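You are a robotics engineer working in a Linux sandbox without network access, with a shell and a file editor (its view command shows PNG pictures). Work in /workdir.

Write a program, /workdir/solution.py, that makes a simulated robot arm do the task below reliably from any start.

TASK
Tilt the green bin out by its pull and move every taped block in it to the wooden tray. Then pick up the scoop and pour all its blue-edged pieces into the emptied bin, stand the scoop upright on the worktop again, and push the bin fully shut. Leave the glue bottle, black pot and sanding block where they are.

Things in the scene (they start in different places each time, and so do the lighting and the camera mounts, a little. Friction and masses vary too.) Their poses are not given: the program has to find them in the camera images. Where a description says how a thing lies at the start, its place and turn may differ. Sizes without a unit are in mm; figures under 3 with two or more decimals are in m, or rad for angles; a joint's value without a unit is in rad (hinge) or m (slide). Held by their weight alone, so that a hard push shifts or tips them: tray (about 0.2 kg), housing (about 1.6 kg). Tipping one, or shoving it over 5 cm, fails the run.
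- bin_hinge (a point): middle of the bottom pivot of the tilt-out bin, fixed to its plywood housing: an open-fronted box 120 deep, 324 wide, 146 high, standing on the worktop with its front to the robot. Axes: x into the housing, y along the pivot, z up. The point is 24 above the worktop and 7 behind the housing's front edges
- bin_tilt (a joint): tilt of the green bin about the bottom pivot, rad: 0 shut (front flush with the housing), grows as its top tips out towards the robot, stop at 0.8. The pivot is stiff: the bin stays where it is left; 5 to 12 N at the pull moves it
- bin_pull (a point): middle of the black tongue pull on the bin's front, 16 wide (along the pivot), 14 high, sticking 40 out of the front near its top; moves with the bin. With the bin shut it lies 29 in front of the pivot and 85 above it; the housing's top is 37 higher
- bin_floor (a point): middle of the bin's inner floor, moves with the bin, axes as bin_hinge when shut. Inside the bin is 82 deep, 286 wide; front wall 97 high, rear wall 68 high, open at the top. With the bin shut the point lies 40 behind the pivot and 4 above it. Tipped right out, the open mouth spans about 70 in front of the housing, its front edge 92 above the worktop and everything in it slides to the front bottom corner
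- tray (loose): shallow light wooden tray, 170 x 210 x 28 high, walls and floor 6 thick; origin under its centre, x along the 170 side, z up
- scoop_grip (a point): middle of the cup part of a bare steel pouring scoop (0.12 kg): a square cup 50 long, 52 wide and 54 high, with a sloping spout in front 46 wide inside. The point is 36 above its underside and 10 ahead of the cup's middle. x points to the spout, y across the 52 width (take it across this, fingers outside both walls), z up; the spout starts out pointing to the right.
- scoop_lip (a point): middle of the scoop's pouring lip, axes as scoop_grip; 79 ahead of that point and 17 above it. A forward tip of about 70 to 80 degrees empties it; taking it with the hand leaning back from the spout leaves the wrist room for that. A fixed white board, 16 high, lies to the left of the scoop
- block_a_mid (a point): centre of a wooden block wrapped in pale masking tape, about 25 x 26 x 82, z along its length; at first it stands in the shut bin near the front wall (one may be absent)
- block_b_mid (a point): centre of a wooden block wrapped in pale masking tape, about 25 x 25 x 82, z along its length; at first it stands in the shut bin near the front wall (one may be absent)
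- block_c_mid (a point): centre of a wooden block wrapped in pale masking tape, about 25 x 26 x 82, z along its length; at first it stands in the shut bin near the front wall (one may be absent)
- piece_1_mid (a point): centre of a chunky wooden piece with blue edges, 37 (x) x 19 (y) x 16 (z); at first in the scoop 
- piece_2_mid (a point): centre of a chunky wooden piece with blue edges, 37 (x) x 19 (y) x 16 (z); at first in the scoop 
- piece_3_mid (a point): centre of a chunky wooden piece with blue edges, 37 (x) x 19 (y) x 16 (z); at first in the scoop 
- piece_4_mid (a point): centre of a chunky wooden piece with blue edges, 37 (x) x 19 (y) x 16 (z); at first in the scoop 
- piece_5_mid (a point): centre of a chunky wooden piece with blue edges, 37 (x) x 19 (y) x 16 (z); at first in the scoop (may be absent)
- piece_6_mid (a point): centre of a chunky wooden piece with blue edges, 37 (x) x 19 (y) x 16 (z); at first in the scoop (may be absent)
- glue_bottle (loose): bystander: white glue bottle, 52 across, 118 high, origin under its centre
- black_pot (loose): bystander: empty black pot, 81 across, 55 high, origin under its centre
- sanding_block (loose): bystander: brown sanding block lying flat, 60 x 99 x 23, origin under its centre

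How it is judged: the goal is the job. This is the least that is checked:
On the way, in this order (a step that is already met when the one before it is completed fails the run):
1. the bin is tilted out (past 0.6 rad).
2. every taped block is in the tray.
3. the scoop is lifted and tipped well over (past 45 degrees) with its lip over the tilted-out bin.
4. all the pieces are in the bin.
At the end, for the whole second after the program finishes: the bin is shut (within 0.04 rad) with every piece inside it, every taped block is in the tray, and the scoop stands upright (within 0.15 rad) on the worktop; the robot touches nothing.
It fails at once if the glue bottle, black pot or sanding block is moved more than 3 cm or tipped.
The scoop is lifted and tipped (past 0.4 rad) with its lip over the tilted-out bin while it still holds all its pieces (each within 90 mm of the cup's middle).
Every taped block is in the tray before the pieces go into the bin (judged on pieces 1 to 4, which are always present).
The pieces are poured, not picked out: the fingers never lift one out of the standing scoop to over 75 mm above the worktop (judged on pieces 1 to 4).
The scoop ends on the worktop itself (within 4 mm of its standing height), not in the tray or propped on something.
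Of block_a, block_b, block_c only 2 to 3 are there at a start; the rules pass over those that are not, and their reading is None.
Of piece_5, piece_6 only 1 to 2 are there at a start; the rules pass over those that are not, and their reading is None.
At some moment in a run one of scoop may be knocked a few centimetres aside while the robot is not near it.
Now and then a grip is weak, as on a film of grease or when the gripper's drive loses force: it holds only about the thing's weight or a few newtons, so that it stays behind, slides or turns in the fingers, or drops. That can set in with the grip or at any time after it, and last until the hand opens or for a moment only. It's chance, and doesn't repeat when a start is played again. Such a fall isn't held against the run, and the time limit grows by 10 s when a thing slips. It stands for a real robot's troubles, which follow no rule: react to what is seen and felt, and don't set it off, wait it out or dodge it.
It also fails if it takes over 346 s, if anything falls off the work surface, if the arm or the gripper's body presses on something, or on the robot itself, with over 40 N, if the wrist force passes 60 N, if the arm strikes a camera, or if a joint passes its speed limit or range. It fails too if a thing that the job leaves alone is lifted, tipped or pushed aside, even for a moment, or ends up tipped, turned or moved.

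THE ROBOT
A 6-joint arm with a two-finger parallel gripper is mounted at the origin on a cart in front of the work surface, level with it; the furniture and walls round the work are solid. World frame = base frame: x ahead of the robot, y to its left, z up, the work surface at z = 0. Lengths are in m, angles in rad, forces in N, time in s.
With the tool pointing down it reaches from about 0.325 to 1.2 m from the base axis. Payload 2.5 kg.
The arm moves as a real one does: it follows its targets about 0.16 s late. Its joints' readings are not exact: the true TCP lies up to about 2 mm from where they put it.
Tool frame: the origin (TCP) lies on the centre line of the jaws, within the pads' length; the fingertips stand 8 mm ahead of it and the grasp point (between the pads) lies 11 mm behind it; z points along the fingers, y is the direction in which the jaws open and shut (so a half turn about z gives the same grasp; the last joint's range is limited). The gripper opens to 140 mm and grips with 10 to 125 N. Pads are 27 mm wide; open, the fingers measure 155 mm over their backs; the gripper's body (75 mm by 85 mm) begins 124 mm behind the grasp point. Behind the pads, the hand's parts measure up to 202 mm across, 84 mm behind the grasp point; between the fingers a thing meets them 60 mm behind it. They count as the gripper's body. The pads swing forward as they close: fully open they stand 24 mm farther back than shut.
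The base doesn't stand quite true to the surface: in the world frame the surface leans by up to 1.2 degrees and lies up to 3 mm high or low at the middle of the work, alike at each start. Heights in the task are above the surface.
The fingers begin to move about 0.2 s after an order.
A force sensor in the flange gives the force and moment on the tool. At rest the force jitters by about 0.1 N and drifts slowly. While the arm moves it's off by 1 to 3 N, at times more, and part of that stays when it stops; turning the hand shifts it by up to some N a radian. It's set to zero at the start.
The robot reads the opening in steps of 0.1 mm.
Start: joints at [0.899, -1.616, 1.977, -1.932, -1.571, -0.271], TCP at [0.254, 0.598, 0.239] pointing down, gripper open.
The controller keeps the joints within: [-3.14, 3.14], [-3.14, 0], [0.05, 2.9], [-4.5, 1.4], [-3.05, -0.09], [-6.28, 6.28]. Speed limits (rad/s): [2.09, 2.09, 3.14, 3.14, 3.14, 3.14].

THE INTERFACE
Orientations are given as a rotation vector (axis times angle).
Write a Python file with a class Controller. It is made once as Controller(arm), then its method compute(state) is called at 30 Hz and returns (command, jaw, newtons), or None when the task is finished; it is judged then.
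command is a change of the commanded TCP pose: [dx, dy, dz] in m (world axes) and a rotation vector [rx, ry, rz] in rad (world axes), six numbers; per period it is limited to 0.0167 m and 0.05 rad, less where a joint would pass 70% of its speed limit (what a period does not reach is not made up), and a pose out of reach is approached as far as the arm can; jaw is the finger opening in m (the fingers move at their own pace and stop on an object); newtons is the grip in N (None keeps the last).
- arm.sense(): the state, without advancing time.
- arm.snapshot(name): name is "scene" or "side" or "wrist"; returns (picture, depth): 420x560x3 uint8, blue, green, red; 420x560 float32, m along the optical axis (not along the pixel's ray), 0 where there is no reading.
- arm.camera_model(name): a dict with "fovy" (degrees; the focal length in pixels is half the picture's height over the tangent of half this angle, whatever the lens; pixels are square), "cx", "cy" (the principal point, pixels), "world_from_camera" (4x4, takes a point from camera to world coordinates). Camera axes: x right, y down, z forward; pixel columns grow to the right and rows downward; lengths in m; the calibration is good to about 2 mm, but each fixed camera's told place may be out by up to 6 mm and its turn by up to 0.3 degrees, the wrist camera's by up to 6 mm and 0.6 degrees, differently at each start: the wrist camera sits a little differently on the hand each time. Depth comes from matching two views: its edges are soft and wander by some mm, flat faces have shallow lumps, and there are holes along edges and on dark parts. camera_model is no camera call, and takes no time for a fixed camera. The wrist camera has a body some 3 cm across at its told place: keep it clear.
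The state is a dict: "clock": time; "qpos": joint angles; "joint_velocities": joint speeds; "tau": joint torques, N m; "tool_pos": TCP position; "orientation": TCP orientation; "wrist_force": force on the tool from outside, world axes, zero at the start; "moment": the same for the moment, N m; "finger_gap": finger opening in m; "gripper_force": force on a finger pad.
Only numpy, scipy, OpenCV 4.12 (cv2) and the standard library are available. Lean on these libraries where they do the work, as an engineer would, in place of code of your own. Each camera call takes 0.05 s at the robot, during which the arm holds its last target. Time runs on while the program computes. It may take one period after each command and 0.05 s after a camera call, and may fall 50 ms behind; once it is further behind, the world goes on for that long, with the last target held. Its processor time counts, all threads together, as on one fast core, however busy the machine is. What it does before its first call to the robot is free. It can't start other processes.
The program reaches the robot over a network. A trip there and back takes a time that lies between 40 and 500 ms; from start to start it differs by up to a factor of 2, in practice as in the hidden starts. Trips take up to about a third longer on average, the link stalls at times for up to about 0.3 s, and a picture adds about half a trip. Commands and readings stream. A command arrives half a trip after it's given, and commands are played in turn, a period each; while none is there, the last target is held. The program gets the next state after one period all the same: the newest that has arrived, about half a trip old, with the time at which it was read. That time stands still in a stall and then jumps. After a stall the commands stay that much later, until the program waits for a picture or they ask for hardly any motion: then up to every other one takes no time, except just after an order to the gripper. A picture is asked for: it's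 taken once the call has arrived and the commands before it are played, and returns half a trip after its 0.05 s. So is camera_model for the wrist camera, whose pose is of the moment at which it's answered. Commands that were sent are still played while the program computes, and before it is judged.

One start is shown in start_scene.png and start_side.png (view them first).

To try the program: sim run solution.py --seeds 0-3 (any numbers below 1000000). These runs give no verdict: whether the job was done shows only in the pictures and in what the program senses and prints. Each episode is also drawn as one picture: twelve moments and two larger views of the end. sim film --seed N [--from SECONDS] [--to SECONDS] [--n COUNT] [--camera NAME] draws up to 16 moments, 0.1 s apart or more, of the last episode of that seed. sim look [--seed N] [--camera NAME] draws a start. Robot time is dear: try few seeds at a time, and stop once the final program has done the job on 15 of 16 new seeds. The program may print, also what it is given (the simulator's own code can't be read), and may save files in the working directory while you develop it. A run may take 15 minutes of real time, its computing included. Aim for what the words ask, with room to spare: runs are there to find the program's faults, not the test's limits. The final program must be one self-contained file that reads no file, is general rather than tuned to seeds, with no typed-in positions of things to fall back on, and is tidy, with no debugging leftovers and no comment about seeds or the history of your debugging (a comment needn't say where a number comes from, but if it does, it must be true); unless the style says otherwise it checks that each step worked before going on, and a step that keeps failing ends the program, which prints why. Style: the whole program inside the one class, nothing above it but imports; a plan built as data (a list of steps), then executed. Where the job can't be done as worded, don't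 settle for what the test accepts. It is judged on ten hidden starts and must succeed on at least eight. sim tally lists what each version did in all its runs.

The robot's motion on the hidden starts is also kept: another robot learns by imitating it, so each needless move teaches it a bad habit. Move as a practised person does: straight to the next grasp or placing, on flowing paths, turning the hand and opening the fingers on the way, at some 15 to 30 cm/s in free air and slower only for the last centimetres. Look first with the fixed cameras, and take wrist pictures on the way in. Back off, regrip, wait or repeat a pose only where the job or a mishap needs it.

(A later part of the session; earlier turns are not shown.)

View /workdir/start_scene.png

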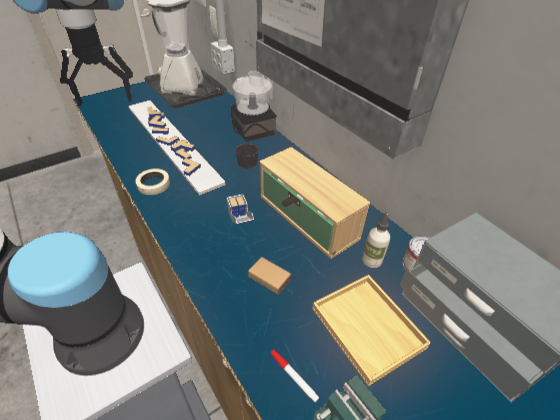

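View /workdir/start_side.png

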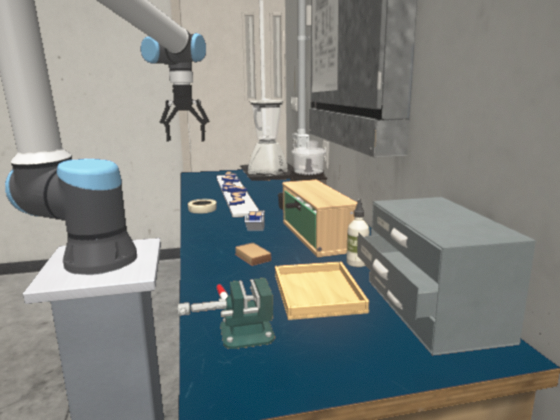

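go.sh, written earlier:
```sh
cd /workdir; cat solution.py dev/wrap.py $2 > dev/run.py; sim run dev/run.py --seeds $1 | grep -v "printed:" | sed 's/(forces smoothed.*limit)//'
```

```bash
cd /workdir && sed -n 1,470p solution.py
```

```bash
cd /workdir && sed -n 470,800p solution.py
```

```bash
cd /workdir && sed -n '800,$p' solution.py; cat dev/go.sh; cat dev/wrap.py
```

```text
from collections import Counter, deque, namedtuple
from itertools import product

import cv2
import numpy as np
from scipy.optimize import least_squares
from scipy.spatial.transform import Rotation, Slerp


class Controller:
    """Empties the tilt-out bin into the tray, refills it from the scoop and shuts it.

    All poses are in the bench frame: the world frame turned and shifted so that the
    worktop is z = 0. The plan's steps are generators that yield one command per period.
    """

    class Mishap(Exception):
        """A step did not have the result it should have."""

    class WeakGrip(Mishap):
        """The thing is still between the pads, but they have lost their force."""

    class Frame(namedtuple("Frame", "pos rot")):
        """A pose, which is also a coordinate frame."""

        def to_bench(self, points):
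            return np.asarray(points) @ self.rot.as_matrix().T + self.pos

        def to_local(self, points):
            return (np.asarray(points) - self.pos) @ self.rot.as_matrix()

        def shifted(self, x=0.0, y=0.0, z=0.0):
            """Moved along its own axes."""
            return self._replace(pos=self.to_bench([x, y, z]))

        def raised(self, z):
            return self._replace(pos=self.pos + [0, 0, z])

        def at_height(self, z):
            return self.raised(z - self.pos[2])

        def pitched(self, angle):
            """Turned about its own y axis."""
            return self._replace(rot=self.rot * Rotation.from_euler("y", angle))

        @property
        def yaw(self):
            side = self.rot.apply([0, 1, 0])
            return np.arctan2(-side[0], side[1])

    Step = namedtuple("Step", "name action resume_at tries")
    Leg = namedtuple("Leg", "pose speed jaw turn_rate", defaults=[None, 1.2])
    View = namedtuple("View", "points colour valid crisp depth")
    Grasp = namedtuple("Grasp", "pose jaw width corners level_lean way_out")

    # Motion.
    PERIOD = 1 / 30
    FAST, NEAR, SLOW = 0.27, 0.16, 0.07
    JOINT_RATES = 0.55 * np.array([2.09, 2.09, 3.14, 3.14, 3.14, 3.14])
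    BLEND = np.hanning(15) / np.hanning(15).sum()
    CARRY_HEIGHT = 0.165
    BUMP_FORCE = 25.0
    ARM_STIFFNESS = 15000       # N/m, pressing down on the worktop

    # Hand and arm (UR10e).
    PAD_HALF_WIDTH = 0.0135
    PAD_REAR_END = -0.081       # tool z, fully open
    WRIST_TO_TCP, WRIST_LINK, WRIST_OFFSET, SHOULDER_HEIGHT = 0.3517, 0.1199, 0.1742, 0.1807
    UPPER_ARM, FOREARM = 0.6127, 0.5716
    ELBOW_LIMIT = 2.805         # folded further, the wrist comes close to the shoulder

    # Grip forces: light wherever the thing should yield in the pads rather than jam.
    PULL_GRIP, PUSH_GRIP, BLOCK_GRIP, SCOOP_GRIP, LIGHTEST_GRIP = 25, 80, 14, 20, 10

    # Housing and bin, relative to the hinge.
    HOUSING_SIZE = np.array([0.120, 0.324])
    HOUSING_HEIGHT, HINGE_HEIGHT, HINGE_TO_MIDDLE = 0.146, 0.024, 0.0505
    PULL_POINT = np.array([-0.0415, 0, 0.085])
    PULL_WIDTH = 0.015
    BIN_HALF_WIDTH, BIN_FLOOR, FULL_TILT = 0.143, 0.004, 0.8

    # Tray, taped blocks and sanding block.
    TRAY_SIZE = np.array([0.170, 0.210])
    TRAY_FLOOR = 0.006
    BLOCK_SIDE, BLOCK_LENGTH = 0.025, 0.082
    SANDING_BLOCK = np.array([0.099, 0.060, 0.023])

    # Scoop, relative to its grip point.
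    SCOOP_WIDTH, SCOOP_BACK, SCOOP_GRIP_HEIGHT = 0.052, -0.035, 0.036
    SCOOP_LIP = np.array([0.079, 0.017])
    SPOUT_SLOPE = 0.66
    SCOOP_RESTS = ((0.0, SCOOP_GRIP_HEIGHT), (SPOUT_SLOPE, 0.038))      # pitch, height: upright, nose down

    def __init__(self, arm):
        self.arm = arm
        self.plan = [
            self.Step("survey", self.survey, "survey", 3),
            self.Step("tilt the bin out", self.open_bin, "tilt the bin out", 4),
            self.Step("move the blocks", self.move_blocks, "move the blocks", 6),
            self.Step("check the tray", self.check_tray, "move the blocks", 3),
            self.Step("take the scoop", self.take_scoop, "take the scoop", 4),
            self.Step("pour", self.pour, "take the scoop", 4),
            self.Step("stand the scoop", self.stand_scoop, "check the scoop", 2),
            self.Step("check the scoop", self.check_scoop, "check the scoop", 4),
            self.Step("gather spills", self.gather_spills, "gather spills", 5),
            self.Step("shut the bin", self.shut_bin, "shut the bin", 4),
        ]
        self.script = self.execute()
        self.state = None
        self.recent = deque(maxlen=15)      # the last half second of states
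        self.world = None           # the world frame's pose
        self.tool = None            # commanded TCP pose
        self.jaw, self.grip = 0.14, self.BLOCK_GRIP
        self.open_jaw = self.jaw    # opening to return to when letting go
        self.held_width = None
        self.way_out = []           # legs with which the next move begins
        self.bin_view = None        # wrist view of the bin, until the hand moves again
        self.block_count = None
        self.taken_in_tray = []     # tray y of what already lies in the tray
        self.empty_spots = []       # where a closer look found no dropped thing

    def compute(self, state):
        self.state = state
        self.recent.append(state)
        return next(self.script, None)

    def execute(self):
        """Runs the plan. After a mishap it resumes at the step named for that."""
        names = [step.name for step in self.plan]
        failures = Counter()
        index = 0
        while index < len(self.plan):
            step = self.plan[index]
            try:
                yield from step.action() or ()
                index += 1
            except self.Mishap as mishap:
                failures[step.name] += 1
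                print(f"{self.state['clock']:.1f} s, {step.name}: {mishap}")
                if failures[step.name] >= step.tries:
                    print(f"Stopping: '{step.name}' failed {step.tries} times.")
                    return
                index = names.index(step.resume_at)
        print("Done.")

    # ------------------------------------------------------------------ steps

    def survey(self):
        """Finds the worktop, housing, tray and scoop, and calibrates the wrist camera."""
        self.models = {name: self.arm.camera_model(name) for name in ("scene", "side", "wrist")}
        self.world = self.Frame(np.zeros(3), Rotation.identity())
        shots = {name: self.arm.snapshot(name) for name in self.models}
        planes = [self.fit_worktop(self.unproject(name, shots[name], self.told_pose(name)))
                  for name in ("scene", "side")]
        self.world = self.Frame(np.zeros(3), self.turn_onto(np.mean(planes, axis=0)).inv())
        self.scene_camera = self.told_pose("scene")
        self.tool = self.read_pose(self.state)
        self.calibrate_wrist(shots["wrist"], self.told_pose("wrist"))

        self.first_view = view = self.look_scene(shots["scene"])
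        self.hinge = self.spot_housing(view)
        self.tray = self.spot_tray(view)
        self.scoop = self.spot_full_scoop(view)
        if self.scoop is None:
            raise self.Mishap("no scoop in view")

    def open_bin(self):
        """Draws the pull along its arc; it pivots between the pads as the bin tilts."""
        yield from self.inspect_bin()
        yield from self.swing_bin(self.FULL_TILT + 0.04, lambda tilt: 0.5 * tilt, self.PULL_GRIP)
        yield from self.inspect_bin()
        if self.tilt < self.FULL_TILT - 0.08:
            raise self.Mishap(f"the bin is out by only {self.tilt:.2f} rad")

    def move_blocks(self):
        """Carries the blocks in the bin, and any that were dropped, to the tray."""
        yield from self.inspect_bin()
        grasps, strays = self.block_grasps(self.bin_view), []
        if self.block_count is None:
            if not 2 <= len(grasps) <= 3:
                raise self.Mishap(f"{len(grasps)} blocks seen in the bin")
            self.block_count = len(grasps)
        else:
            view = self.look_scene()
            self.scoop = self.spot_full_scoop(view) or self.scoop
            if self.count_in_tray(view) + len(grasps) < self.block_count:
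                strays = self.spot_strays(view)
        for grasp in grasps:
            yield from self.pick(grasp)
            yield from self.lay_in_tray(grasp)
        for spot in strays:
            grasp = yield from self.inspect_stray(spot)
            if grasp:
                yield from self.pick(grasp)
                yield from self.lay_in_tray(grasp)

    def check_tray(self):
        """Counts the blocks in the tray once the hand has reached the scoop."""
        yield from self.hover_at_scoop()
        count = self.count_in_tray(self.look_scene())
        if count < self.block_count:
            raise self.Mishap(f"only {count} of {self.block_count} blocks are in the tray")

    def take_scoop(self):
        yield from self.grip_scoop((yield from self.inspect_scoop()))

    def pour(self):
        """Tips the scoop along the bin's mouth until the wrist camera sees it empty."""
        over_bin = self.Frame(self.hinge.to_bench([-0.048, 0.065, 0.156]),
                              Rotation.from_euler("z", self.hinge.yaw - np.pi / 2 + 0.07))
        legs = [self.Leg(self.hand_for(pose), speed) for pose, speed in
                zip(self.scoop_lift(), (self.SLOW, self.NEAR, self.FAST))]
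        legs += [self.Leg(self.hand_for(over_bin.pitched(0.15)), self.NEAR),
                 self.Leg(self.hand_for(over_bin.pitched(0.6)), self.NEAR, turn_rate=1.0)]
        try:
            for tip in (1.4, 1.6, 1.75):
                tipped = self.hand_for(over_bin.shifted(x=-0.02).pitched(tip))      # drawn back to spread the pile
                yield from self.move(*legs, self.Leg(tipped, self.NEAR, turn_rate=0.7), firm=True)
                yield from self.hold(0.3)
                if self.scoop_is_empty():
                    return
                legs = []
            trouble = self.Mishap("pieces are stuck in the scoop")
        except self.WeakGrip as weak:
            trouble = weak
        yield from self.stand_scoop()
        raise trouble

    def stand_scoop(self):
        """Rights the scoop on the way back and sets it down where it stood."""
        _, middle, high = map(self.hand_for, self.scoop_lift())
        self.way_out = [self.Leg(pose, self.FAST) for pose in (high, middle) if pose.pos[2] < self.tool.pos[2] + 0.03]
        yield from self.set_scoop_down()

    def check_scoop(self):
        """Looks at the scoop as the hand withdraws, and stands it up if it has toppled on its spout."""
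        view = yield from self.inspect_scoop()
        if self.scoop.rot.apply([0, 0, 1])[2] < np.cos(0.1):
            yield from self.grip_scoop(view)
            yield from self.set_scoop_down()
            raise self.Mishap("the scoop had toppled and was stood up again")

    def gather_spills(self):
        """Puts any piece that missed the bin into it."""
        yield from self.inspect_bin()
        strays = self.spot_strays(self.look_scene(), pieces=True)
        for spot in strays:
            grasp = yield from self.inspect_stray(spot)
            if grasp:
                yield from self.pick(grasp)
                yield from self.drop_in_bin()
        if strays:
            raise self.Mishap("something lay on the worktop, so it has to be checked again")

    def shut_bin(self):
        """Pushes the bin home by its pull, gripping hard and turning the hand with it.

        The housing is too light to take a plain push: it rocks and slides before the
        pivot yields. A firm grip passes a turning moment instead. The push goes a little
        past shut to take up the give in the fingers.
        """
        yield from self.inspect_bin()
        tilt = self.tilt
        lead = next((lead for lead in np.arange(0, -0.3, -0.02)
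                     if self.unfolded(self.pull_grasp(tilt, tilt + lead))), -0.3)
        yield from self.swing_bin(-0.07, lambda tilt: tilt + lead, self.PUSH_GRIP, lift=0.0015)
        yield from self.inspect_bin()
        if self.tilt > 0.025:
            raise self.Mishap(f"the bin is still out by {self.tilt:.3f} rad")

    # ------------------------------------------------------------------ skills

    def inspect_bin(self):
        """Measures the hinge pose and the tilt from in front of and above the bin."""
        if self.bin_view is None:
            pose = self.Frame(self.hinge.to_bench([-0.122, 0, 0.175]), self.hand(self.hinge.yaw, 0.22))
            yield from self.move(self.Leg(pose, self.FAST, 0.045))
            yield from self.settle()
            view = self.look_wrist()
            self.hinge = self.fit_housing(view)
            self.tilt, self.wall_face = self.fit_front_wall(view)
            self.bin_view = view

    def pull_grasp(self, tilt, lean):
        pull = self.hinge.pitched(-tilt).to_bench(self.PULL_POINT)
        return self.Frame(pull, self.hand(self.hinge.yaw, lean)).shifted(z=0.004)

    def swing_bin(self, target, lean_at, force, lift=0.0):
        """Takes the pull round the hinge to the target tilt, rising by `lift` on the way."""
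        tilts = np.linspace(self.tilt, target, 10)
        grasp, *arc = [self.pull_grasp(tilt, lean_at(tilt)).raised(lift * min(k / 4, 1))
                       for k, tilt in enumerate(tilts)]
        yield from self.move(self.Leg(grasp.shifted(z=-0.05), self.FAST, 0.038),
                             self.Leg(grasp.shifted(z=-0.015), self.NEAR),
                             self.Leg(grasp, self.SLOW), guarded=True)
        yield from self.close_on(self.PULL_WIDTH, force)
        try:
            yield from self.move(*[self.Leg(pose, 0.06) for pose in arc], firm=True)
        except self.WeakGrip:
            yield from self.let_go()
            raise
        yield from self.let_go(self.tool.pos[2] + 0.05)

    def pick(self, grasp):
        entry = grasp.pose.shifted(z=-self.run_to_height(grasp.pose, self.CARRY_HEIGHT))
        yield from self.move(self.Leg(entry, self.FAST, grasp.jaw),
                             self.Leg(grasp.pose.shifted(z=-0.025), self.FAST),
                             self.Leg(grasp.pose, self.SLOW), guarded=True)
        yield from self.close_on(grasp.width, self.BLOCK_GRIP)
        self.way_out = [self.Leg(grasp.pose._replace(pos=grasp.pose.pos + share * grasp.way_out), speed)
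                        for share, speed in ((0.15, self.SLOW + 0.03), (1, self.FAST))]

    def lay_in_tray(self, grasp):
        """Lays the held block in a free lane of the tray, as level as the elbow allows."""
        def room(lane):
            return min([0.034] + [abs(lane - y) for y in self.taken_in_tray])

        lane = max((-0.048, 0, 0.048, -0.024, 0.024, -0.064, 0.064), key=room)
        floor = self.TRAY_FLOOR + (self.BLOCK_SIDE if room(lane) < 0.03 else 0)
        yaw = self.tray.yaw - (np.pi / 2 if grasp.width > 2.5 * self.BLOCK_SIDE else 0)
        tips = [[side * self.PAD_HALF_WIDTH, 0, self.fingertip(grasp.width)] for side in (-1, 1)]
        for lean in np.linspace(min(grasp.level_lean, 0.85), 0, 18):
            rot = self.hand(yaw, lean)
            pos = self.tray.to_bench([0, lane, 0]) - rot.apply(grasp.corners).mean(axis=0)
            pos[2] = floor + 0.004 - rot.apply(np.vstack([grasp.corners, tips]))[:, 2].min()
            place = self.Frame(pos, rot)
            if self.unfolded(place, margin=0.04):
                break
        towards_bin = (self.hinge.pos - place.pos) * [0, 1, 0]
        overhead = place._replace(pos=place.pos + np.clip(towards_bin, -0.03, 0.03)).at_height(self.CARRY_HEIGHT)
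        yield from self.move(self.Leg(overhead, self.FAST), self.Leg(place.raised(0.04), self.FAST),
                             self.Leg(place.raised(0.012), self.NEAR), self.Leg(place, self.SLOW))
        self.open_jaw = grasp.width + 0.014
        yield from self.let_go()
        self.way_out = [self.Leg(place.raised(0.035), self.NEAR), self.Leg(overhead, self.FAST)]
        self.taken_in_tray += [lane - self.BLOCK_SIDE / 2, lane, lane + self.BLOCK_SIDE / 2]

    def drop_in_bin(self):
        drop = self.Frame(self.hinge.to_bench([-0.04, 0, 0.095]), self.hand(self.hinge.yaw, 0.2))
        yield from self.move(self.Leg(drop.shifted(z=-0.05), self.FAST), self.Leg(drop, self.NEAR))
        yield from self.let_go()

    def inspect_stray(self, spot):
        """Looks at a dropped block or piece from above. Returns a grasp, or None if nothing is there."""
        yield from self.move(self.Leg(self.Frame(np.r_[spot - [0.04, 0], 0.19], self.hand(0, 0.1)), self.FAST, 0.09))
        yield from self.settle()
        view = self.look_wrist()
        found = self.fit_stray(view, spot)
        if found is None:
            self.empty_spots.append(spot)
            return None
        thing, size = found
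        points = view.points[view.crisp]
        local = thing.to_local(points)
        others = points[np.any(abs(local[:, :2]) > size[:2] / 2 + 0.004, axis=1) & (local[:, 2] > 0.004 - size[2] / 2)]
        return self.roomiest(self.stray_grasps(thing, size), others, least=0.001)

    def stray_grasps(self, thing, size):
        """Grasps on a loose box, best first: across its middle, across either end, then by its ends."""
        corners = thing.to_bench(self.box_corners(size))
        deepest = max(size[2] / 2 - self.BLOCK_SIDE, -size[2] / 2) + 0.004
        holds = [(0, size[1], along * size[0]) for along in (0, 0.3, -0.3)] + [(np.pi / 2, size[0], 0)]
        grasps = []
        for lean, spare, (turn, width, along) in product((0, 0.35, -0.35, 0.7), (0.024, 0.012), holds):
            yaw = (thing.yaw + turn + 2.4) % np.pi - 2.4        # the half turn that does not wind up the wrist
            tip = thing.to_bench([along, 0, deepest + self.PAD_HALF_WIDTH * abs(np.sin(lean))])
            reach = max(self.fingertip(width), self.fingertip(0) - 0.002)       # clear even if they shut on nothing
            pose = self.Frame(tip, self.hand(yaw, lean)).shifted(z=-reach)
            way_out = pose.rot.apply([0, 0, -self.run_to_height(pose, self.CARRY_HEIGHT + size[2] / 2)])
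            grasps.append(self.Grasp(pose, width + spare, width, pose.to_local(corners), lean, way_out))
        return grasps

    def inspect_scoop(self):
        """Measures the scoop from above, and returns the view."""
        yield from self.hover_at_scoop()
        view = self.look_wrist()
        scoop = self.fit_scoop(view)
        if scoop is None:
            view = self.look_scene()
            moved = [points[:, :2] for points, _ in self.changes(view)] or [self.scoop.pos[None, :2]]
            spot = np.r_[max(moved, key=len).mean(axis=0), self.SCOOP_GRIP_HEIGHT]
            self.scoop = self.spot_full_scoop(view) or self.scoop._replace(pos=spot)
            raise self.Mishap("no scoop that can be gripped is under the hand")
        self.scoop = scoop
        return view

    def grip_scoop(self, view):
        """Grips the cup across its width, the hand leaning back from the spout."""
        points = view.points[view.crisp]
        options = [(self.scoop_grasp(self.scoop, lean), self.SCOOP_WIDTH + spare)
                   for spare in (0.018, 0.01) for lean in (0.6, 0.7, 0.5, 0.4, 0.3)]
        grasp, jaw = self.roomiest(options, points[~self.on_scoop(points)], least=-0.003)
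        yield from self.move(self.Leg(grasp.shifted(z=-0.045), self.NEAR, jaw),
                             self.Leg(grasp, self.SLOW), guarded=True)
        yield from self.close_on(self.SCOOP_WIDTH, self.SCOOP_GRIP)
        self.scoop_in_hand = self.Frame(grasp.to_local(self.scoop.pos), grasp.rot.inv() * self.scoop.rot)
        self.scoop = self.upright(self.scoop)

    def set_scoop_down(self):
        """Lowers the scoop and takes any load off it first: let go under load, it springs over."""
        self.grip = self.LIGHTEST_GRIP
        yield from self.move(self.Leg(self.hand_for(self.scoop.raised(0.012)), self.NEAR),
                             self.Leg(self.hand_for(self.scoop.raised(0.001)), 0.04))
        hanging = self.recent[0]["wrist_force"][2]      # from well before touchdown
        for _ in range(3):
            yield from self.hold(0.2)
            yield from self.settle()
            load = self.state["wrist_force"][2] - hanging
            if load < 4.5:
                break
            yield from self.move(self.Leg(self.tool.raised(load / self.ARM_STIFFNESS), self.SLOW))
        yield from self.let_go(0.1)

    def hover_at_scoop(self):
        for lean in (0.6, 0.45, 0.3, 0.15):
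            pose = self.scoop_grasp(self.upright(self.scoop), lean).shifted(x=-0.005, z=-0.135)
            if self.unfolded(pose):
                break
        if np.linalg.norm(pose.pos - self.tool.pos) > 0.005:
            yield from self.move(self.Leg(pose, self.FAST, 0.09))
            yield from self.settle()

    def upright(self, scoop):
        return self.Frame(scoop.pos, Rotation.from_euler("z", scoop.yaw)).at_height(self.SCOOP_GRIP_HEIGHT)

    def scoop_grasp(self, scoop, lean):
        return self.Frame(scoop.pos, scoop.rot * self.hand(0, lean)).shifted(z=0.011)

    def scoop_lift(self):
        """Three scoop poses from just off the worktop to carrying height, clear of the bin's rim."""
        outline = self.hinge.to_local(self.scoop.to_bench(
            [[x, y, 0] for x in (self.SCOOP_BACK, self.SCOOP_LIP[0]) for y in (-0.035, 0.035)]))
        by_bin = outline[abs(outline[:, 1]) < self.BIN_HALF_WIDTH + 0.03]
        back = self.hinge.rot.apply([-max([0, *(by_bin[:, 0] + 0.095)]), 0, 0])
        clear = self.scoop._replace(pos=self.scoop.pos + back)
        return self.scoop.raised(0.01), clear.raised(0.03), clear.at_height(0.17)

    def hand_for(self, scoop):
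        """The TCP pose that puts the held scoop at the given pose."""
        rot = scoop.rot * self.scoop_in_hand.rot.inv()
        return self.Frame(scoop.pos - rot.apply(self.scoop_in_hand.pos), rot)

    # ------------------------------------------------------------------ motion

    def command(self, pose):
        change = [pose.pos - self.tool.pos, (pose.rot * self.tool.rot.inv()).as_rotvec()]
        self.tool = pose
        return self.world.rot.apply(change, inverse=True).ravel(), self.jaw, self.grip

    def hold(self, seconds):
        for _ in range(round(seconds / self.PERIOD)):
            yield self.command(self.tool)

    def settle(self):
        """Waits until the arm has all but caught up, so that it is still when a picture is taken."""
        for _ in range(round(1.5 / self.PERIOD)):
            yield self.command(self.tool)
            if (abs(self.state["joint_velocities"]).max() < 0.12
                    and np.linalg.norm(self.read_pose(self.state).pos - self.tool.pos) < 0.004):
                return

    def trajectory(self, legs):
        """One (pose, leg) per period through the legs, with corners and speed changes smoothed."""
        stops = np.arange(len(legs) + 1)
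        positions = np.array([self.tool.pos] + [leg.pose.pos for leg in legs])
        rotations = Slerp(stops, Rotation.concatenate([self.tool.rot] + [leg.pose.rot for leg in legs]))

        def poses_at(progress):
            return np.column_stack([np.interp(progress, stops, axis) for axis in positions.T]), rotations(progress)
```

```text

        pieces = 12
        progress = np.linspace(0, len(legs), pieces * len(legs) + 1)
        pos, rot = poses_at(progress)
        speeds, turn_rates = np.repeat([(leg.speed, leg.turn_rate) for leg in legs], pieces, axis=0).T
        joint_moves = abs(np.diff(np.unwrap(self.joint_angles(pos, rot), axis=0), axis=0))
        durations = np.max([np.linalg.norm(np.diff(pos, axis=0), axis=1) / speeds,
                            (rot[1:] * rot[:-1].inv()).magnitude() / turn_rates,
                            (joint_moves / self.JOINT_RATES).max(axis=1)], axis=0)
        knots = np.r_[0, np.cumsum(durations + 1e-6)]

        pad = len(self.BLEND) - 3
        ticks = np.arange(-pad, np.ceil(knots[-1] / self.PERIOD) + pad + 1)
        progress = np.interp(ticks * self.PERIOD, knots, progress)
        pos, rot = poses_at(progress)
        quats = rot.as_quat()
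        quats[1:] *= np.cumprod(np.sign(np.sum(quats[1:] * quats[:-1], axis=1)))[:, None]
        samples = np.array([np.convolve(column, self.BLEND, "valid") for column in np.c_[pos, quats, progress].T]).T
        return [(self.Frame(row[:3], Rotation.from_quat(row[3:7])), legs[min(int(row[7]), len(legs) - 1)])
                for row in samples]

    def move(self, *legs, guarded=False, firm=False):
        """Runs through the legs. A guarded move backs off from a bump; a firm one needs the full grip."""
        path = self.trajectory([*self.way_out, *legs])
        self.way_out, self.bin_view = [], None
        resting_force = self.state["wrist_force"]
        for k, (pose, leg) in enumerate(path):
            if leg.jaw is not None:
                self.jaw = self.open_jaw = leg.jaw
            if guarded and np.linalg.norm(self.state["wrist_force"] - resting_force) > self.BUMP_FORCE:
                for earlier, _ in reversed(path[max(k - 25, 0):k]):
                    yield self.command(earlier)
                self.plan_way_out(self.CARRY_HEIGHT)
                raise self.Mishap("the hand bumped into something")
            yield self.command(pose)
            yield from self.check_grip(firm)

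    def close_on(self, width, force):
        """Closes gently, checks that something of that width is held, then tightens."""
        self.jaw, self.grip = 0.0, min(force, self.PULL_GRIP)
        for _ in range(round(2.5 / self.PERIOD)):
            yield self.command(self.tool)
            if self.state["gripper_force"] > 0.5 * self.grip or self.state["finger_gap"] < 0.4 * width:
                break
        gap = self.state["finger_gap"]
        if abs(gap - width) > 0.008:
            yield from self.let_go()
            raise self.Mishap(f"the fingers closed to {gap * 1000:.0f} mm, not {width * 1000:.0f} mm")
        while self.grip < force:
            self.grip = min(self.grip + 7, force)
            yield self.command(self.tool)
        self.held_width = gap

    def check_grip(self, firm):
        if self.held_width is None:
            return
        if self.state["finger_gap"] < self.held_width - 0.008:
            yield from self.let_go()
            raise self.Mishap("the thing slipped out of the fingers")
        if firm and all(state["gripper_force"] < 0.25 * self.grip for state in list(self.recent)[-5:]):
            raise self.WeakGrip("the grip lost its force")

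    def let_go(self, height=CARRY_HEIGHT):
        """Opens the fingers; the next move will begin by withdrawing to that height."""
        self.jaw, self.held_width = self.open_jaw, None
        yield from self.hold(0.2)
        self.plan_way_out(height)

    def plan_way_out(self, height):
        run = self.run_to_height(self.tool, height)
        self.way_out = [self.Leg(self.tool.shifted(z=-share * run), speed)
                        for share, speed in ((0.2, self.NEAR), (1, self.FAST))]

    # ------------------------------------------------------------------ hand geometry

    @staticmethod
    def hand(yaw, lean):
        """Pointing down with the camera side towards `yaw`, the wrist leaning back from it."""
        return Rotation.from_euler("ZYX", [yaw, -lean, np.pi])

    @staticmethod
    def fingertip(gap):
        """Tool z of the fingertips, which swing back as the hand opens."""
        return 0.008 - 0.024 * (gap / 0.14) ** 2.4

    @staticmethod
    def run_to_height(pose, height):
        """How far back along its axis the hand has to go to reach that height."""
        return max(height - pose.pos[2], 0) / max(-pose.rot.apply([0, 0, 1])[2], 0.5)

    def joint_angles(self, pos, rot):
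        """The six joint angles for each TCP pose, up to signs and constant offsets (elbow: exact)."""
        across, _, axis = np.moveaxis((self.world.rot.inv() * rot).as_matrix().reshape(-1, 3, 3), 2, 0)
        wrist = self.world.to_local(pos) - self.WRIST_TO_TCP * axis
        radius = np.maximum(np.hypot(wrist[:, 0], wrist[:, 1]), self.WRIST_OFFSET)
        pan = np.arctan2(wrist[:, 1], wrist[:, 0]) - np.arcsin(self.WRIST_OFFSET / radius)
        ahead, side = np.c_[np.cos(pan), np.sin(pan), 0 * pan], np.c_[-np.sin(pan), np.cos(pan), 0 * pan]
        link = np.cross(axis, side)
        link /= np.linalg.norm(link, axis=1, keepdims=True)
        forearm_end = wrist - self.WRIST_LINK * link
        out, up = np.vecdot(forearm_end, ahead), forearm_end[:, 2] - self.SHOULDER_HEIGHT
        upper, fore = self.UPPER_ARM, self.FOREARM
        elbow = np.arccos(np.clip((out ** 2 + up ** 2 - upper ** 2 - fore ** 2) / (2 * upper * fore), -1, 1))
        lift = np.arctan2(up, out) + np.arctan2(fore * np.sin(elbow), upper + fore * np.cos(elbow))
        pitch = np.arctan2(link[:, 2], np.vecdot(link, ahead)) - lift + elbow
        roll = np.arctan2(np.vecdot(np.cross(link, across), axis), np.vecdot(link, across))
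        return np.c_[pan, lift, elbow, pitch, np.arccos(np.vecdot(axis, side)), roll]

    def unfolded(self, pose, margin=0.0):
        """Whether the arm reaches the pose without folding its wrist against its shoulder."""
        return self.joint_angles(*pose)[0, 2] < self.ELBOW_LIMIT - margin

    def clearance(self, pose, gap, points):
        """Distance from the points to the space the open hand sweeps on its way to the pose."""
        tip, half = self.fingertip(gap), gap / 2
        boxes = [((0, half, -0.3), (0.014, half + 0.008, tip)),
                 ((0, 0, -0.3), (0.02, half + 0.015, tip - 0.06)),
                 ((0, 0, -0.3), (0.02, max(half + 0.031, 0.064), tip - 0.076)),
                 ((0, 0, -0.3), (0.043, 0.043, -0.135)),
                 ((0, 0, -0.3), (0.095, 0.043, -0.19))]
        local = pose.to_local(points[points[:, 2] > 0.004][::3])
        local[:, :2] = abs(local[:, :2])
        gaps = np.min([np.maximum(low - local, local - high).max(axis=1) for low, high in np.array(boxes)], axis=0)
        return np.partition(gaps, 3)[3] if len(gaps) > 3 else np.inf

    def roomiest(self, options, points, least):
        """Of options that begin (pose, jaw), the first with room to spare, else the one with the most."""
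        best = None
        for option in options:
            pose, jaw = option[:2]
            room = self.clearance(pose, jaw, points) if self.unfolded(pose) else -np.inf
            if room > 0.005:
                return option
            if room > least:
                best, least = option, room
        if best is None:
            raise self.Mishap("there is no room for the fingers")
        return best

    # ------------------------------------------------------------------ cameras

    def read_pose(self, state):
        return self.Frame(self.world.to_bench(state["tool_pos"]),
                          self.world.rot * Rotation.from_rotvec(state["orientation"]))

    def told_pose(self, name):
        matrix = self.models[name]["world_from_camera"]
        return self.Frame(self.world.to_bench(matrix[:3, 3]), self.world.rot * Rotation.from_matrix(matrix[:3, :3]))

    def unproject(self, name, shot, camera):
        """A point for every pixel; `crisp` leaves out the smears along depth edges."""
        picture, depth = shot
        model = self.models[name]
        focal = depth.shape[0] / 2 / np.tan(np.radians(model["fovy"]) / 2)
        rows, cols = np.indices(depth.shape)
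        local = np.dstack([(cols - model["cx"]) / focal * depth, (rows - model["cy"]) / focal * depth, depth])
        valid, window = depth > 0, np.ones((3, 3), np.uint8)
        spread = cv2.dilate(depth, window) - cv2.erode(np.where(valid, depth, np.float32(9)), window)
        return self.View(camera.to_bench(local), picture.astype(np.int16), valid,
                         valid & (spread < 0.02 * depth), depth)

    def calibrate_wrist(self, shot, camera):
        """Finds the camera's place on the hand from the open pads' faces in its picture."""
        def commonest(values):
            if len(values) < 15:
                raise self.Mishap("the wrist camera does not see the pads")
            grid = np.arange(values.min(), values.max() + 0.0002, 0.0002)
            return grid[np.exp(-0.5 * ((values[:, None] - grid) / 0.0008) ** 2).sum(axis=0).argmax()]

        mount = self.Frame(self.tool.to_local(camera.pos), self.tool.rot.inv() * camera.rot)
        view = self.unproject("wrist", shot, mount)
        x, y, z = view.points[view.valid & (view.depth < 0.25)].T
        errors = []
        for side in (1, -1):
            finger = (abs(side * y - 0.072) < 0.014) & (abs(x) < 0.025)
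            pad = finger & (abs(z + 0.048) < 0.02)
            face = commonest(y[pad])
            behind_face = side * (y - face)
            edge = commonest(x[pad & (behind_face > 0.002)])
            end = commonest(z[finger & (abs(z - self.PAD_REAR_END) < 0.012)
                              & (abs(behind_face - 0.0025) < 0.0015) & (x < edge - 0.001)])
            errors.append([edge - self.PAD_HALF_WIDTH, face, end - self.PAD_REAR_END])
        self.mount = mount._replace(pos=mount.pos - np.mean(errors, axis=0))

    def look_scene(self, shot=None):
        view = self.unproject("scene", shot or self.arm.snapshot("scene"), self.scene_camera)
        plane = self.fit_worktop(view)
        view.points[..., 2] -= view.points[..., :2] @ plane[:2] + plane[2]
        return view

    def look_wrist(self):
        """A wrist view without the fingers, levelled about the TCP; also corrects the hand's height."""
        view = self.unproject("wrist", self.arm.snapshot("wrist"), self.mount)
        state = self.arm.sense()
        if abs(state["joint_velocities"]).max() < 0.01:     # at rest, so the reading is the target
            self.tool = self.read_pose(state)
        fingers = (abs(view.points[..., 0]) < 0.05) & (view.points[..., 2] < 0.025)
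        view = view._replace(points=self.tool.to_bench(view.points),
                             valid=view.valid & ~fingers, crisp=view.crisp & ~fingers)
        plane = self.fit_worktop(view)
        level = self.Frame(self.tool.pos, self.turn_onto(plane))
        worktop = plane @ [*self.tool.pos[:2], 1]
        self.tool, self.world = self.tool.raised(-worktop), self.world.raised(-worktop)
        return view._replace(points=level.to_local(view.points) + self.tool.pos)

    # ------------------------------------------------------------------ fitting

    def fit_worktop(self, view):
        """The worktop as z = a x + b y + c, from its blue pixels."""
        points, colour = view.points[::3, ::3], view.colour[::3, ::3]
        points = points[view.crisp[::3, ::3] & (abs(points[..., 2]) < 0.03) & (colour[..., 0] > colour[..., 2] + 10)]
        if len(points) < 300:
            raise self.Mishap("too little of the worktop is in view")
        design, keep = np.c_[points[:, :2], np.ones(len(points))], slice(None)
        for tolerance in (0.012, 0.006, 0.004, 0.004):
            plane = np.linalg.lstsq(design[keep], points[keep, 2], rcond=None)[0]
            keep = abs(design @ plane - points[:, 2]) < tolerance
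        return plane

    @staticmethod
    def turn_onto(plane):
        """The least turn that takes z to the plane's normal."""
        return Rotation.align_vectors([[-plane[0], -plane[1], 1]], [[0, 0, 1]])[0]

    @staticmethod
    def is_green(colour):
        return colour[..., 1] > np.maximum(1.2 * colour[..., 2], colour[..., 0])

    @staticmethod
    def is_navy(colour):
        blue, green, red = np.moveaxis(colour, -1, 0)
        return (blue > 1.3 * np.maximum(green, red)) & (green < 1.7 * red)

    @staticmethod
    def is_steel(colour):
        blue, green, red = np.moveaxis(colour, -1, 0)
        return (red > 45) & (red < 1.27 * blue) & (np.maximum(blue, green) < 1.35 * red)

    @staticmethod
    def box_corners(size):
        return (np.indices((2, 2, 2)).reshape(3, -1).T - 0.5) * size

    @staticmethod
    def blobs(xy, cell, least):
        """Index arrays of the connected groups of at least `least` points."""
        if len(xy) < least:
            return []
        cells = tuple(((xy - xy.min(axis=0)) / cell).astype(int).T + 2)
        grid = np.zeros([axis.max() + 3 for axis in cells], np.uint8)
        grid[cells] = 1
        labels = cv2.connectedComponents(cv2.morphologyEx(grid, cv2.MORPH_CLOSE, np.ones((3, 3))))[1][cells]
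        return [np.flatnonzero(labels == label) for label in np.flatnonzero(np.bincount(labels) >= least)]

    @staticmethod
    def rectangle(xy):
        """Middle, (long, short) sides and heading of the long side, within a quarter turn of x."""
        middle, sides, degrees = cv2.minAreaRect(xy.astype(np.float32))
        if sides[0] < sides[1]:
            sides, degrees = sides[::-1], degrees + 90
        return np.array(middle), np.array(sides), np.radians((degrees + 90) % 180 - 90)

    def fit_outline(self, xy, size, guess, noise):
        """The frame of a rectangle of about that size through outline points, and their misfit."""
        def frame(p):
            return self.Frame(np.r_[p[:2], 0], Rotation.from_euler("z", p[2]))

        def misfit(p):
            return (abs(frame(p).to_local(points)[:, :2]) - size / 2).max(axis=1) - p[3]

        points = np.c_[xy, np.zeros(len(xy))]
        fit = least_squares(misfit, [*guess.pos[:2], guess.yaw, -0.003], loss="cauchy", f_scale=noise,
                            x_scale=[1, 1, 8, 1])
        return frame(fit.x), np.median(abs(fit.fun))

    @staticmethod
    def ridge(xy, headings, offsets, tolerance):
        """The line through the most points: heading, offset to its left, and which points."""
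        edges = np.arange(offsets[0], offsets[1], tolerance / 2)
        votes = [np.convolve(np.histogram(xy @ [-np.sin(a), np.cos(a)], edges)[0], [1, 2, 2, 1], "same")
                 for a in headings]
        best, slot = np.unravel_index(np.argmax(votes), np.shape(votes))
        across = xy @ [-np.sin(headings[best]), np.cos(headings[best])]
        on_line = abs(across - edges[slot]) < tolerance
        return headings[best], across[on_line].mean() if on_line.any() else edges[slot], on_line

    # ------------------------------------------------------------------ finding things

    def hinge_of(self, housing):
        return housing.shifted(x=-self.HINGE_TO_MIDDLE, z=self.HINGE_HEIGHT)

    def frame_across(self, middle, heading):
        """A frame whose y axis lies along the heading and whose x axis points away from the robot."""
        return self.Frame(np.r_[middle, 0], Rotation.from_euler("z", heading % np.pi - np.pi / 2))

    def spot_housing(self, view):
        points = view.points[view.crisp & (abs(view.points[..., 2] - self.HOUSING_HEIGHT) < 0.007)]
        tops = [self.rectangle(points[blob, :2]) for blob in self.blobs(points[:, :2], 0.004, 300)]
        for middle, sides, heading in tops:
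            if abs(sides[::-1] - self.HOUSING_SIZE).max() < 0.03:
                return self.hinge_of(self.frame_across(middle, heading))
        raise self.Mishap("no housing in view")

    def fit_housing(self, view):
        top = view.valid & (abs(view.points[..., 2] - self.HOUSING_HEIGHT) < 0.005)
        top = cv2.morphologyEx(top.astype(np.uint8), cv2.MORPH_OPEN, np.ones((3, 3)))
        if top.sum() < 3000:
            raise self.Mishap("the housing's top is not in view")
        contours = cv2.findContours(top, cv2.RETR_EXTERNAL, cv2.CHAIN_APPROX_NONE)[0]
        cols, rows = max(contours, key=cv2.contourArea)[:, 0].T
        inner = (rows > 2) & (cols > 2) & (cols < top.shape[1] - 3)
        housing, misfit = self.fit_outline(view.points[rows[inner], cols[inner], :2], self.HOUSING_SIZE,
                                           self.hinge.shifted(x=self.HINGE_TO_MIDDLE), 0.001)
        if misfit > 0.002:
            raise self.Mishap("the housing's outline is unclear")
        return self.hinge_of(housing)

    def fit_front_wall(self, view):
        """The bin's tilt, and how far behind the hinge the visible face of its front wall lies."""
        x, y, z = self.hinge.to_local(view.points[view.valid & self.is_green(view.colour)]).T
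        wall = (abs(abs(y) - 0.08) < 0.05) & (abs(np.hypot(x, z) - 0.057) < 0.037) & (z > 0) & (x < 0.004)
        if wall.sum() < 100:
            raise self.Mishap("the bin's front is not in view")
        tilt, offset, _ = self.ridge(np.c_[z, -x][wall][::2], np.arange(-0.04, 0.86, 0.004), (-0.005, 0.014), 0.0012)
        return tilt, -offset

    def block_grasps(self, view):
        """Grasps for the blocks that lie on the tilted bin's front wall, from right to left."""
        wall = self.hinge.pitched(-self.tilt).shifted(x=self.wall_face)
        points = wall.to_local(view.points[view.crisp & ~self.is_green(view.colour)])
        x, y, z = points.T
        faces = points[(abs(x - 0.027) < 0.008) & (abs(y) < self.BIN_HALF_WIDTH) & (z > 0) & (z < 0.11)]
```

```text
        faces = points[(abs(x - 0.027) < 0.008) & (abs(y) < self.BIN_HALF_WIDTH) & (z > 0) & (z < 0.11)]
        grasps = []
        for blob in self.blobs(faces[:, 1:], 0.002, 250):
            (z, y), (length, width), skew = self.rectangle(faces[blob][:, [2, 1]])
            if width < 0.6 * self.BLOCK_SIDE:
                continue
            if abs(skew) > np.pi / 4:       # fallen over sideways: take it by its ends
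                length, width, skew = width, length, skew - np.sign(skew) * np.pi / 2
            block = self.Frame(wall.to_bench([self.BLOCK_SIDE / 2, y, z]),
                               wall.rot * Rotation.from_euler("x", -skew))
            # The pads' lower corners stop just short of the wall, and their upper ones of the floor.
            along = max(length / 2 - 0.027, self.BIN_FLOOR + 0.015 - z)
            lean = np.interp(z + along, [0.02, 0.055], [0.42, 0.2])
            corner = self.Frame(block.to_bench([0.0035 - self.BLOCK_SIDE / 2, 0, along]),
                                block.rot * self.hand(0, lean - self.tilt))
            pose = corner.shifted(x=self.PAD_HALF_WIDTH, z=-self.fingertip(width))
            corners = block.to_bench(self.box_corners([self.BLOCK_SIDE, width, length + 0.002]))
            way_out = self.hinge.rot.apply([-np.tan(0.52), 0, 1]) * (0.135 - corners[:, 2].min())
            level_lean = lean + np.pi / 2 - self.tilt if length > width else 0
            grasps.append((y, self.Grasp(pose, min(width + 0.024, 0.14), width - 0.002, pose.to_local(corners),
                                         level_lean, way_out)))
        return [grasp for _, grasp in sorted(grasps, key=lambda entry: entry[0])]

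    def spot_tray(self, view):
        wood = view.points[view.valid & (view.colour[..., 2] > view.colour[..., 0] + 35)]
        floors = wood[abs(wood[:, 2] - self.TRAY_FLOOR) < 0.006]
        for blob in self.blobs(floors[:, :2], 0.004, 1500):
            middle, sides, heading = self.rectangle(floors[blob, :2])
            if abs(sides[::-1] - self.TRAY_SIZE).max() < 0.045:
                guess = self.frame_across(middle, heading)
                rim = wood[(abs(wood[:, 2] - 0.024) < 0.007)
                           & np.all(abs(guess.to_local(wood)[:, :2]) < self.TRAY_SIZE / 2 + 0.025, axis=1)]
                return self.fit_outline(rim[:, :2], self.TRAY_SIZE, guess, 0.003)[0]
        raise self.Mishap("no tray in view")

    def count_in_tray(self, view):
        """Counts blocks by the volume that stands on the tray's floor, and notes where they lie."""
        cell, inner = 0.005, self.TRAY_SIZE / 2 - 0.014
        points = self.tray.to_local(view.points[view.valid])
        points = points[np.all(abs(points[:, :2]) < inner, axis=1) & (abs(points[:, 2] - 0.062) < 0.038)]
        heights = np.zeros((2 * inner / cell).astype(int) + 1)
        np.maximum.at(heights, tuple(((points[:, :2] + inner) / cell).astype(int).T), points[:, 2] - self.TRAY_FLOOR)
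        heights = cv2.morphologyEx(heights, cv2.MORPH_OPEN, np.ones((3, 3)))
        self.taken_in_tray = list((np.flatnonzero(heights.any(axis=0)) + 0.5) * cell - inner[1])
        return round(heights.sum() * cell ** 2 / (self.BLOCK_SIDE ** 2 * self.BLOCK_LENGTH) - 0.1)

    def spot_full_scoop(self, view):
        """Roughly the scoop's grip frame: at the pile of navy-edged pieces that is not on the board."""
        low = view.valid & (abs(view.points[..., 2] - 0.03) < 0.04)
        points, colour = view.points[low], view.colour[low]
        height = points[:, 2]
        navy = self.is_navy(colour) & (height > 0.012)
        wood = points[(colour[:, 2] > 1.1 * colour[:, 0]) & (abs(height - 0.044) < 0.014), :2]
        best, best_share = None, 0.45
        for blob in self.blobs(wood, 0.005, 40):
            middle = np.median(wood[blob], axis=0)
            offsets = points[:, :2] - middle
            reach = np.hypot(*offsets.T)
            if np.sum(navy & (reach < 0.04)) < 12:
                continue
            bare_share = np.mean(height[abs(reach - 0.055) < 0.02] < 0.008)
            if bare_share > best_share:
                lip = offsets[(abs(reach - 0.08) < 0.025) & (height > 0.03) & (offsets[:, 1] < -0.03)]
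                yaw = np.arctan2(*np.median(lip, axis=0)[::-1]) if len(lip) > 5 else -np.pi / 2
                pile = self.Frame(np.r_[middle, self.SCOOP_GRIP_HEIGHT], Rotation.from_euler("z", yaw))
                best, best_share = pile.shifted(x=0.016), bare_share
        return best

    def scoop_misfit(self, local):
        """Distance of points in the scoop's frame from its nearest plate, or the top of a layer of pieces."""
        def plate(points, middle, half):
            return np.linalg.norm(np.maximum(abs(points - middle) - half, 0), axis=1)

        cup = np.c_[local[:, 0], abs(local[:, 1]), local[:, 2]]
        along = (local[:, [0, 2]] - self.SCOOP_LIP) @ [np.cos(self.SPOUT_SLOPE), np.sin(self.SPOUT_SLOPE)]
        spout = np.c_[along, cup[:, 1], self.above_spout(local)]
        return np.min([plate(cup, [-0.0345, 0, -0.009], [0, 0.025, 0.026]),
                       plate(cup, [-0.010, 0, -0.033], [0.024, 0.025, 0]),
                       plate(cup, [-0.010, 0.025, -0.009], [0.024, 0, 0.026]),
                       plate(cup, [-0.013, 0, 0.015], [0.019, 0.022, 0.001]),
                       plate(cup, [-0.013, 0, -0.001], [0.019, 0.022, 0.001]),
                       plate(spout, [-0.042, 0, 0], [0.041, 0.023, 0]),
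                       plate(spout, [-0.042, 0.023, 0.007], [0.041, 0, 0.008])], axis=0)

    def match_scoop(self, points, starts, adjust):
        """The best pose near one of the starts, or None. `adjust` applies two shifts and a turn."""
        points = points[::len(points) // 400 + 1]
        best, best_share = None, 0.7
        for start in starts:
            fit = least_squares(lambda p: self.scoop_misfit(adjust(start, p).to_local(points)), np.zeros(3),
                                loss="soft_l1", f_scale=0.001, x_scale=[0.01, 0.01, 0.3], ftol=1e-4, max_nfev=25)
            share = np.mean(fit.fun < 0.002)
            if share > best_share:
                best, best_share = adjust(start, fit.x), share
            if share > 0.88:
                break
        return best

    def fit_scoop(self, view):
        """The grip frame of the scoop as it rests on the worktop, upright or nose down, or None."""
        def slide(pose, p):
            return self.Frame(pose.pos + [p[0], p[1], 0], Rotation.from_euler("z", p[2]) * pose.rot)

        steel = view.points[view.crisp & self.is_steel(view.colour) & (abs(view.points[..., 2] - 0.052) < 0.031)]
        groups = []
        for cell in (0.014, 0.007):     # wide enough to join cup and spout, then narrow enough to part neighbours
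            found = [steel[blob] for blob in self.blobs(steel[:, :2], cell, 800)]
            groups += sorted(found, key=lambda group: np.linalg.norm(group.mean(axis=0) - self.scoop.pos))
        for group in groups:
            middle, (length, width), heading = self.rectangle(group[:, :2])
            if not (0.025 < width < 0.085 and 0.045 < length < 0.15):
                continue
            yaws = sorted(heading + np.arange(4) * np.pi / 2, key=lambda yaw: -np.cos(yaw - self.scoop.yaw))
            starts = [self.Frame(np.r_[middle, rest], Rotation.from_euler("z", yaw)).shifted(x=-0.02).pitched(pitch)
                      for yaw in yaws for pitch, rest in self.SCOOP_RESTS]
            scoop = self.match_scoop(group, starts, slide)
            if scoop is not None:
                return scoop
        return None

    def above_spout(self, local):
        return (local[:, [0, 2]] - self.SCOOP_LIP) @ [-np.sin(self.SPOUT_SLOPE), np.cos(self.SPOUT_SLOPE)]

    def on_scoop(self, points, margin=0.0):
        return np.all(abs(self.scoop.to_local(points) - [0.022, 0, 0]) - margin < [0.066, 0.034, 0.042], axis=1)

    def scoop_is_empty(self):
        """Looks into the held scoop, and measures how it now sits between the pads."""
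        def slip(pose, p):
            return pose.shifted(x=p[0], z=p[1]).pitched(p[2])

        view = self.unproject("wrist", self.arm.snapshot("wrist"), self.mount)
        local = self.scoop_in_hand.to_local(view.points)
        between = view.crisp & (abs(local[..., 1]) < 0.018) & (np.linalg.norm(local, axis=2) < 0.11)
        steel = view.points[between & self.is_steel(view.colour)]
        if len(steel) > 500:
            starts = [self.scoop_in_hand.pitched(turn) for turn in (0, -0.4, 0.4, -0.8, 0.8)]
            self.scoop_in_hand = self.match_scoop(steel, starts, slip) or self.scoop_in_hand
        local = self.scoop_in_hand.to_local(view.points[between])
        inside = np.all(abs(local - [0.02, 0, 0.002]) < [0.047, 0.017, 0.03], axis=1)
        return np.sum(inside & (self.above_spout(local) > 0.008)) < 150

    def changes(self, view):
        """Groups (points, colours) outside the bin and the tray that the first scene view did not have."""
        nearer = view.valid & self.first_view.valid & (self.first_view.depth - view.depth > 0.011)
        nearer = cv2.morphologyEx(nearer.astype(np.uint8), cv2.MORPH_OPEN, np.ones((3, 3))) > 0
        chosen = nearer & view.crisp & (abs(view.points[..., 2] - 0.049) < 0.041) & ~self.is_green(view.colour)
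        points, colour = view.points[chosen], view.colour[chosen]
        x, y, z = self.hinge.pitched(-self.tilt).to_local(points).T
        in_bin = (abs(y) < 0.18) & ((x > -0.018) | (abs(y) < 0.035) & (z > 0.06) & (x > -0.062))
        in_tray = np.all(abs(self.tray.to_local(points)[:, :2]) < self.TRAY_SIZE / 2 + 0.006, axis=1)
        points, colour = points[~in_bin & ~in_tray], colour[~in_bin & ~in_tray]
        return [(points[blob], colour[blob]) for blob in self.blobs(points[:, :2], 0.004, 25)]

    def spot_strays(self, view, pieces=False):
        """Where blocks, or pieces, have fallen on the worktop."""
        spots = []
        for points, colour in self.changes(view):
            if pieces:
                points = points[self.is_navy(colour) | (colour[:, 2] > 1.35 * colour[:, 0])]
            else:
                points = points[~self.on_scoop(points, margin=0.012)]
            if len(points) >= 20:
                spots.append(points[:, :2].mean(axis=0))
        return [spot for spot in spots if all(np.linalg.norm(spot - empty) > 0.02 for empty in self.empty_spots)]

    def on_sanding_block(self, points):
        """Which of a wrist view's points belong to the sanding block, known from the first view."""
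        half, top = self.SANDING_BLOCK[:2] / 2, self.SANDING_BLOCK[2]
        first = self.first_view.points[self.first_view.crisp & (abs(self.first_view.points[..., 2] - top) < 0.005)]
        first = first[np.any(abs(self.tray.to_local(first)[:, :2]) > self.TRAY_SIZE / 2 + 0.006, axis=1)]
        outlines = [self.rectangle(first[blob, :2]) for blob in self.blobs(first[:, :2], 0.004, 200)]
        if not outlines:
            return np.zeros(len(points), bool)
        middle, _, heading = min(outlines, key=lambda outline: abs(outline[1] - 2 * half).sum())
        level, shifts = points[abs(points[:, 2] - top) < 0.002], np.arange(-0.014, 0.0141, 0.001)
        fits = []
        for turn in np.arange(-0.1, 0.101, 0.025):
            frame = self.Frame(np.r_[middle, 0], Rotation.from_euler("z", heading + turn))
            along, across = (abs(frame.to_local(level).T[:2, None] - shifts[:, None]) < half[:, None, None] - 0.001)
            covered = along.astype(np.float32) @ across.astype(np.float32).T
            row, col = np.unravel_index(covered.argmax(), covered.shape)
            fits.append((covered.max(), frame.shifted(shifts[row], shifts[col])))
        block = max(fits, key=lambda fit: fit[0])[1]
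        return np.all(abs(block.to_local(points)) < [*(half + 0.002), top + 0.004], axis=1)

    def fit_stray(self, view, spot):
        """The middle frame and size of the block or piece nearest the spot, or None."""
        near = np.linalg.norm(view.points[..., :2] - spot, axis=2) < 0.15
        points = view.points[view.crisp & near & (abs(view.points[..., 2] - 0.05) < 0.039) & ~self.is_green(view.colour)]
        in_tray = np.all(abs(self.tray.to_local(points)[:, :2]) < self.TRAY_SIZE / 2 + 0.004, axis=1)
        points = points[~self.on_sanding_block(points) & ~in_tray & (self.scoop_misfit(self.scoop.to_local(points)) > 0.006)]
        at_spot = points[np.linalg.norm(points[:, :2] - spot, axis=1) < 0.03]
        if len(at_spot) < 60:
            return None
        level = points[abs(points[:, 2] - np.percentile(at_spot[:, 2], 80)) < 0.006]
        tops = [level[blob] for blob in self.blobs(level[:, :2], 0.0015, 120)]
        for top in sorted(tops, key=lambda top: np.linalg.norm(top[:, :2].mean(axis=0) - spot)):
            middle, sides, yaw = self.rectangle(top[:, :2])
            if 0.009 < sides[1] < 0.036 and sides[0] < 0.1 and np.linalg.norm(middle - spot) < 0.05:
                height = np.median(top[:, 2])
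                thick = height if height > 0.07 else min(height, self.BLOCK_SIDE)       # on end, or lying
                return self.Frame(np.r_[middle, height - thick / 2], Rotation.from_euler("z", yaw)), np.r_[sides, thick]
        return None
cd /workdir; cat solution.py dev/wrap.py $2 > dev/run.py; sim run dev/run.py --seeds $1 | grep -v "printed:" | sed 's/(forces smoothed.*limit)//'


import pickle as _pk, traceback as _tb
_C = Controller
class _Arm:
    def __init__(s, arm, c): s.a=arm; s.c=c
    def camera_model(s,n): return s.a.camera_model(n)
    def sense(s): return s.a.sense()
    def snapshot(s,n):
        r=s.a.snapshot(n); c=s.c
        c._shots.append(dict(name=n,shot=r,clock=c.state['clock'],state=c.state,mem={k:_pack(v) for k,v in c.__dict__.items() if k in('tool','hinge','tray','scoop','mount','scene_camera','scoop_in_hand','tilt','wall_face','models','world')}))
        return r
def _pack(v): return ('F',v.pos.copy(),v.rot.as_quat()) if isinstance(v,_C.Frame) else v
class Controller(_C):
    def __init__(s,arm):
        s._shots=[];s._log=[];s._id=int(arm.camera_model('scene')['world_from_camera'][0,3]*1e5);s._note=[]
        super().__init__(_Arm(arm,s));s._peak={};s._step=None
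        s.plan=[p._replace(action=s._w(p)) for p in s.plan]
    def _w(s,p):
        def f():
            s._step=p.name;s._note.append(f"[{p.name} {s.state['clock']:.1f}]");return p.action()
        return f
    def _save(s):
        print('id',s._id,' '.join(s._note));print('peaks',{k:round(v) for k,v in s._peak.items()})
        _pk.dump(dict(shots=s._shots,log=s._log),open(f'data/r{s._id}.pkl','wb'))
    def compute(s,st):
        try: r=super().compute(st)
        except Exception: print(_tb.format_exc());r=None
        f=np.linalg.norm(st['wrist_force']);s._peak[s._step]=max(s._peak.get(s._step,0),f)
        if s.tool is not None:s._log.append((st,_pack(s.tool),s.jaw,s._step,s.held_width))
        if r is None or f>45: s._save()
        if r is not None: r=s._inject(r)
        return r
    def _inject(s,r): return r
    def look_wrist(s):
        a=s.tool;v=super().look_wrist();s._note.append(f'dT{((s.tool.pos-a.pos)*1000).round(1)}');return v
    def fit_housing(s,v):
        h=super().fit_housing(v);s._note.append(f'H({h.pos[0]:.4f},{h.pos[1]:.4f},{h.yaw:.3f})');return h
    def fit_front_wall(s,v):
        r=super().fit_front_wall(v);s._note.append(f'tilt {r[0]:.3f}/{r[1]*1000:.1f}');return r
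    def block_grasps(s,v):
        r=super().block_grasps(v);s._note.append('blocks '+str([round(g.width*1000) for g in r]));return r
    def count_in_tray(s,v):
        r=super().count_in_tray(v);s._note.append(f'tray {r} {getattr(s,"vol",0):.2f}');return r
    def fit_scoop(s,v):
        r=super().fit_scoop(v);s._note.append('S(None)' if r is None else f'S({r.pos[0]:.3f},{r.pos[1]:.3f},{r.yaw:.2f},up {r.rot.apply([0,0,1])[2]:.2f})');return r
    def scoop_is_empty(s):
        a=s.scoop_in_hand;r=super().scoop_is_empty();b=s.scoop_in_hand
        s._note.append(f'empty {r} moved {(a.to_local(b.pos)*1000).round(1)} {(a.rot.inv()*b.rot).magnitude():.2f} {[np.round(x,4).tolist() for x in getattr(s,"dbg",[])]} {getattr(s,"dbg2","")}');return r
    def close_on(s,w,f):
        yield from super().close_on(w,f);s._note.append(f'gap {s.held_width*1000:.1f}')
    def swing_bin(s,target,lean_at,force,lift=0.0):
        p=s.bin_view.points[s.bin_view.crisp];h=s.hinge.to_local(p);p=p[(h[:,0]<-0.1)&(p[:,2]>0.01)&(p[:,2]<0.07)&((abs(h[:,1])>0.012)|(h[:,0]<-0.105))]
        t=max(target,s.tilt);s._note.append(f'clr {s.clearance(s.pull_grasp(t,lean_at(t)),0.038,p)*1000:.0f}')
        yield from super().swing_bin(target,lean_at,force,lift)
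    def roomiest(s,o,points,least):
        r=super().roomiest(o,points,least);s._note.append(f'room {[x is r for x in o].index(True)}:{s.clearance(r[0],r[1],points)*1000:.0f}');return r
```

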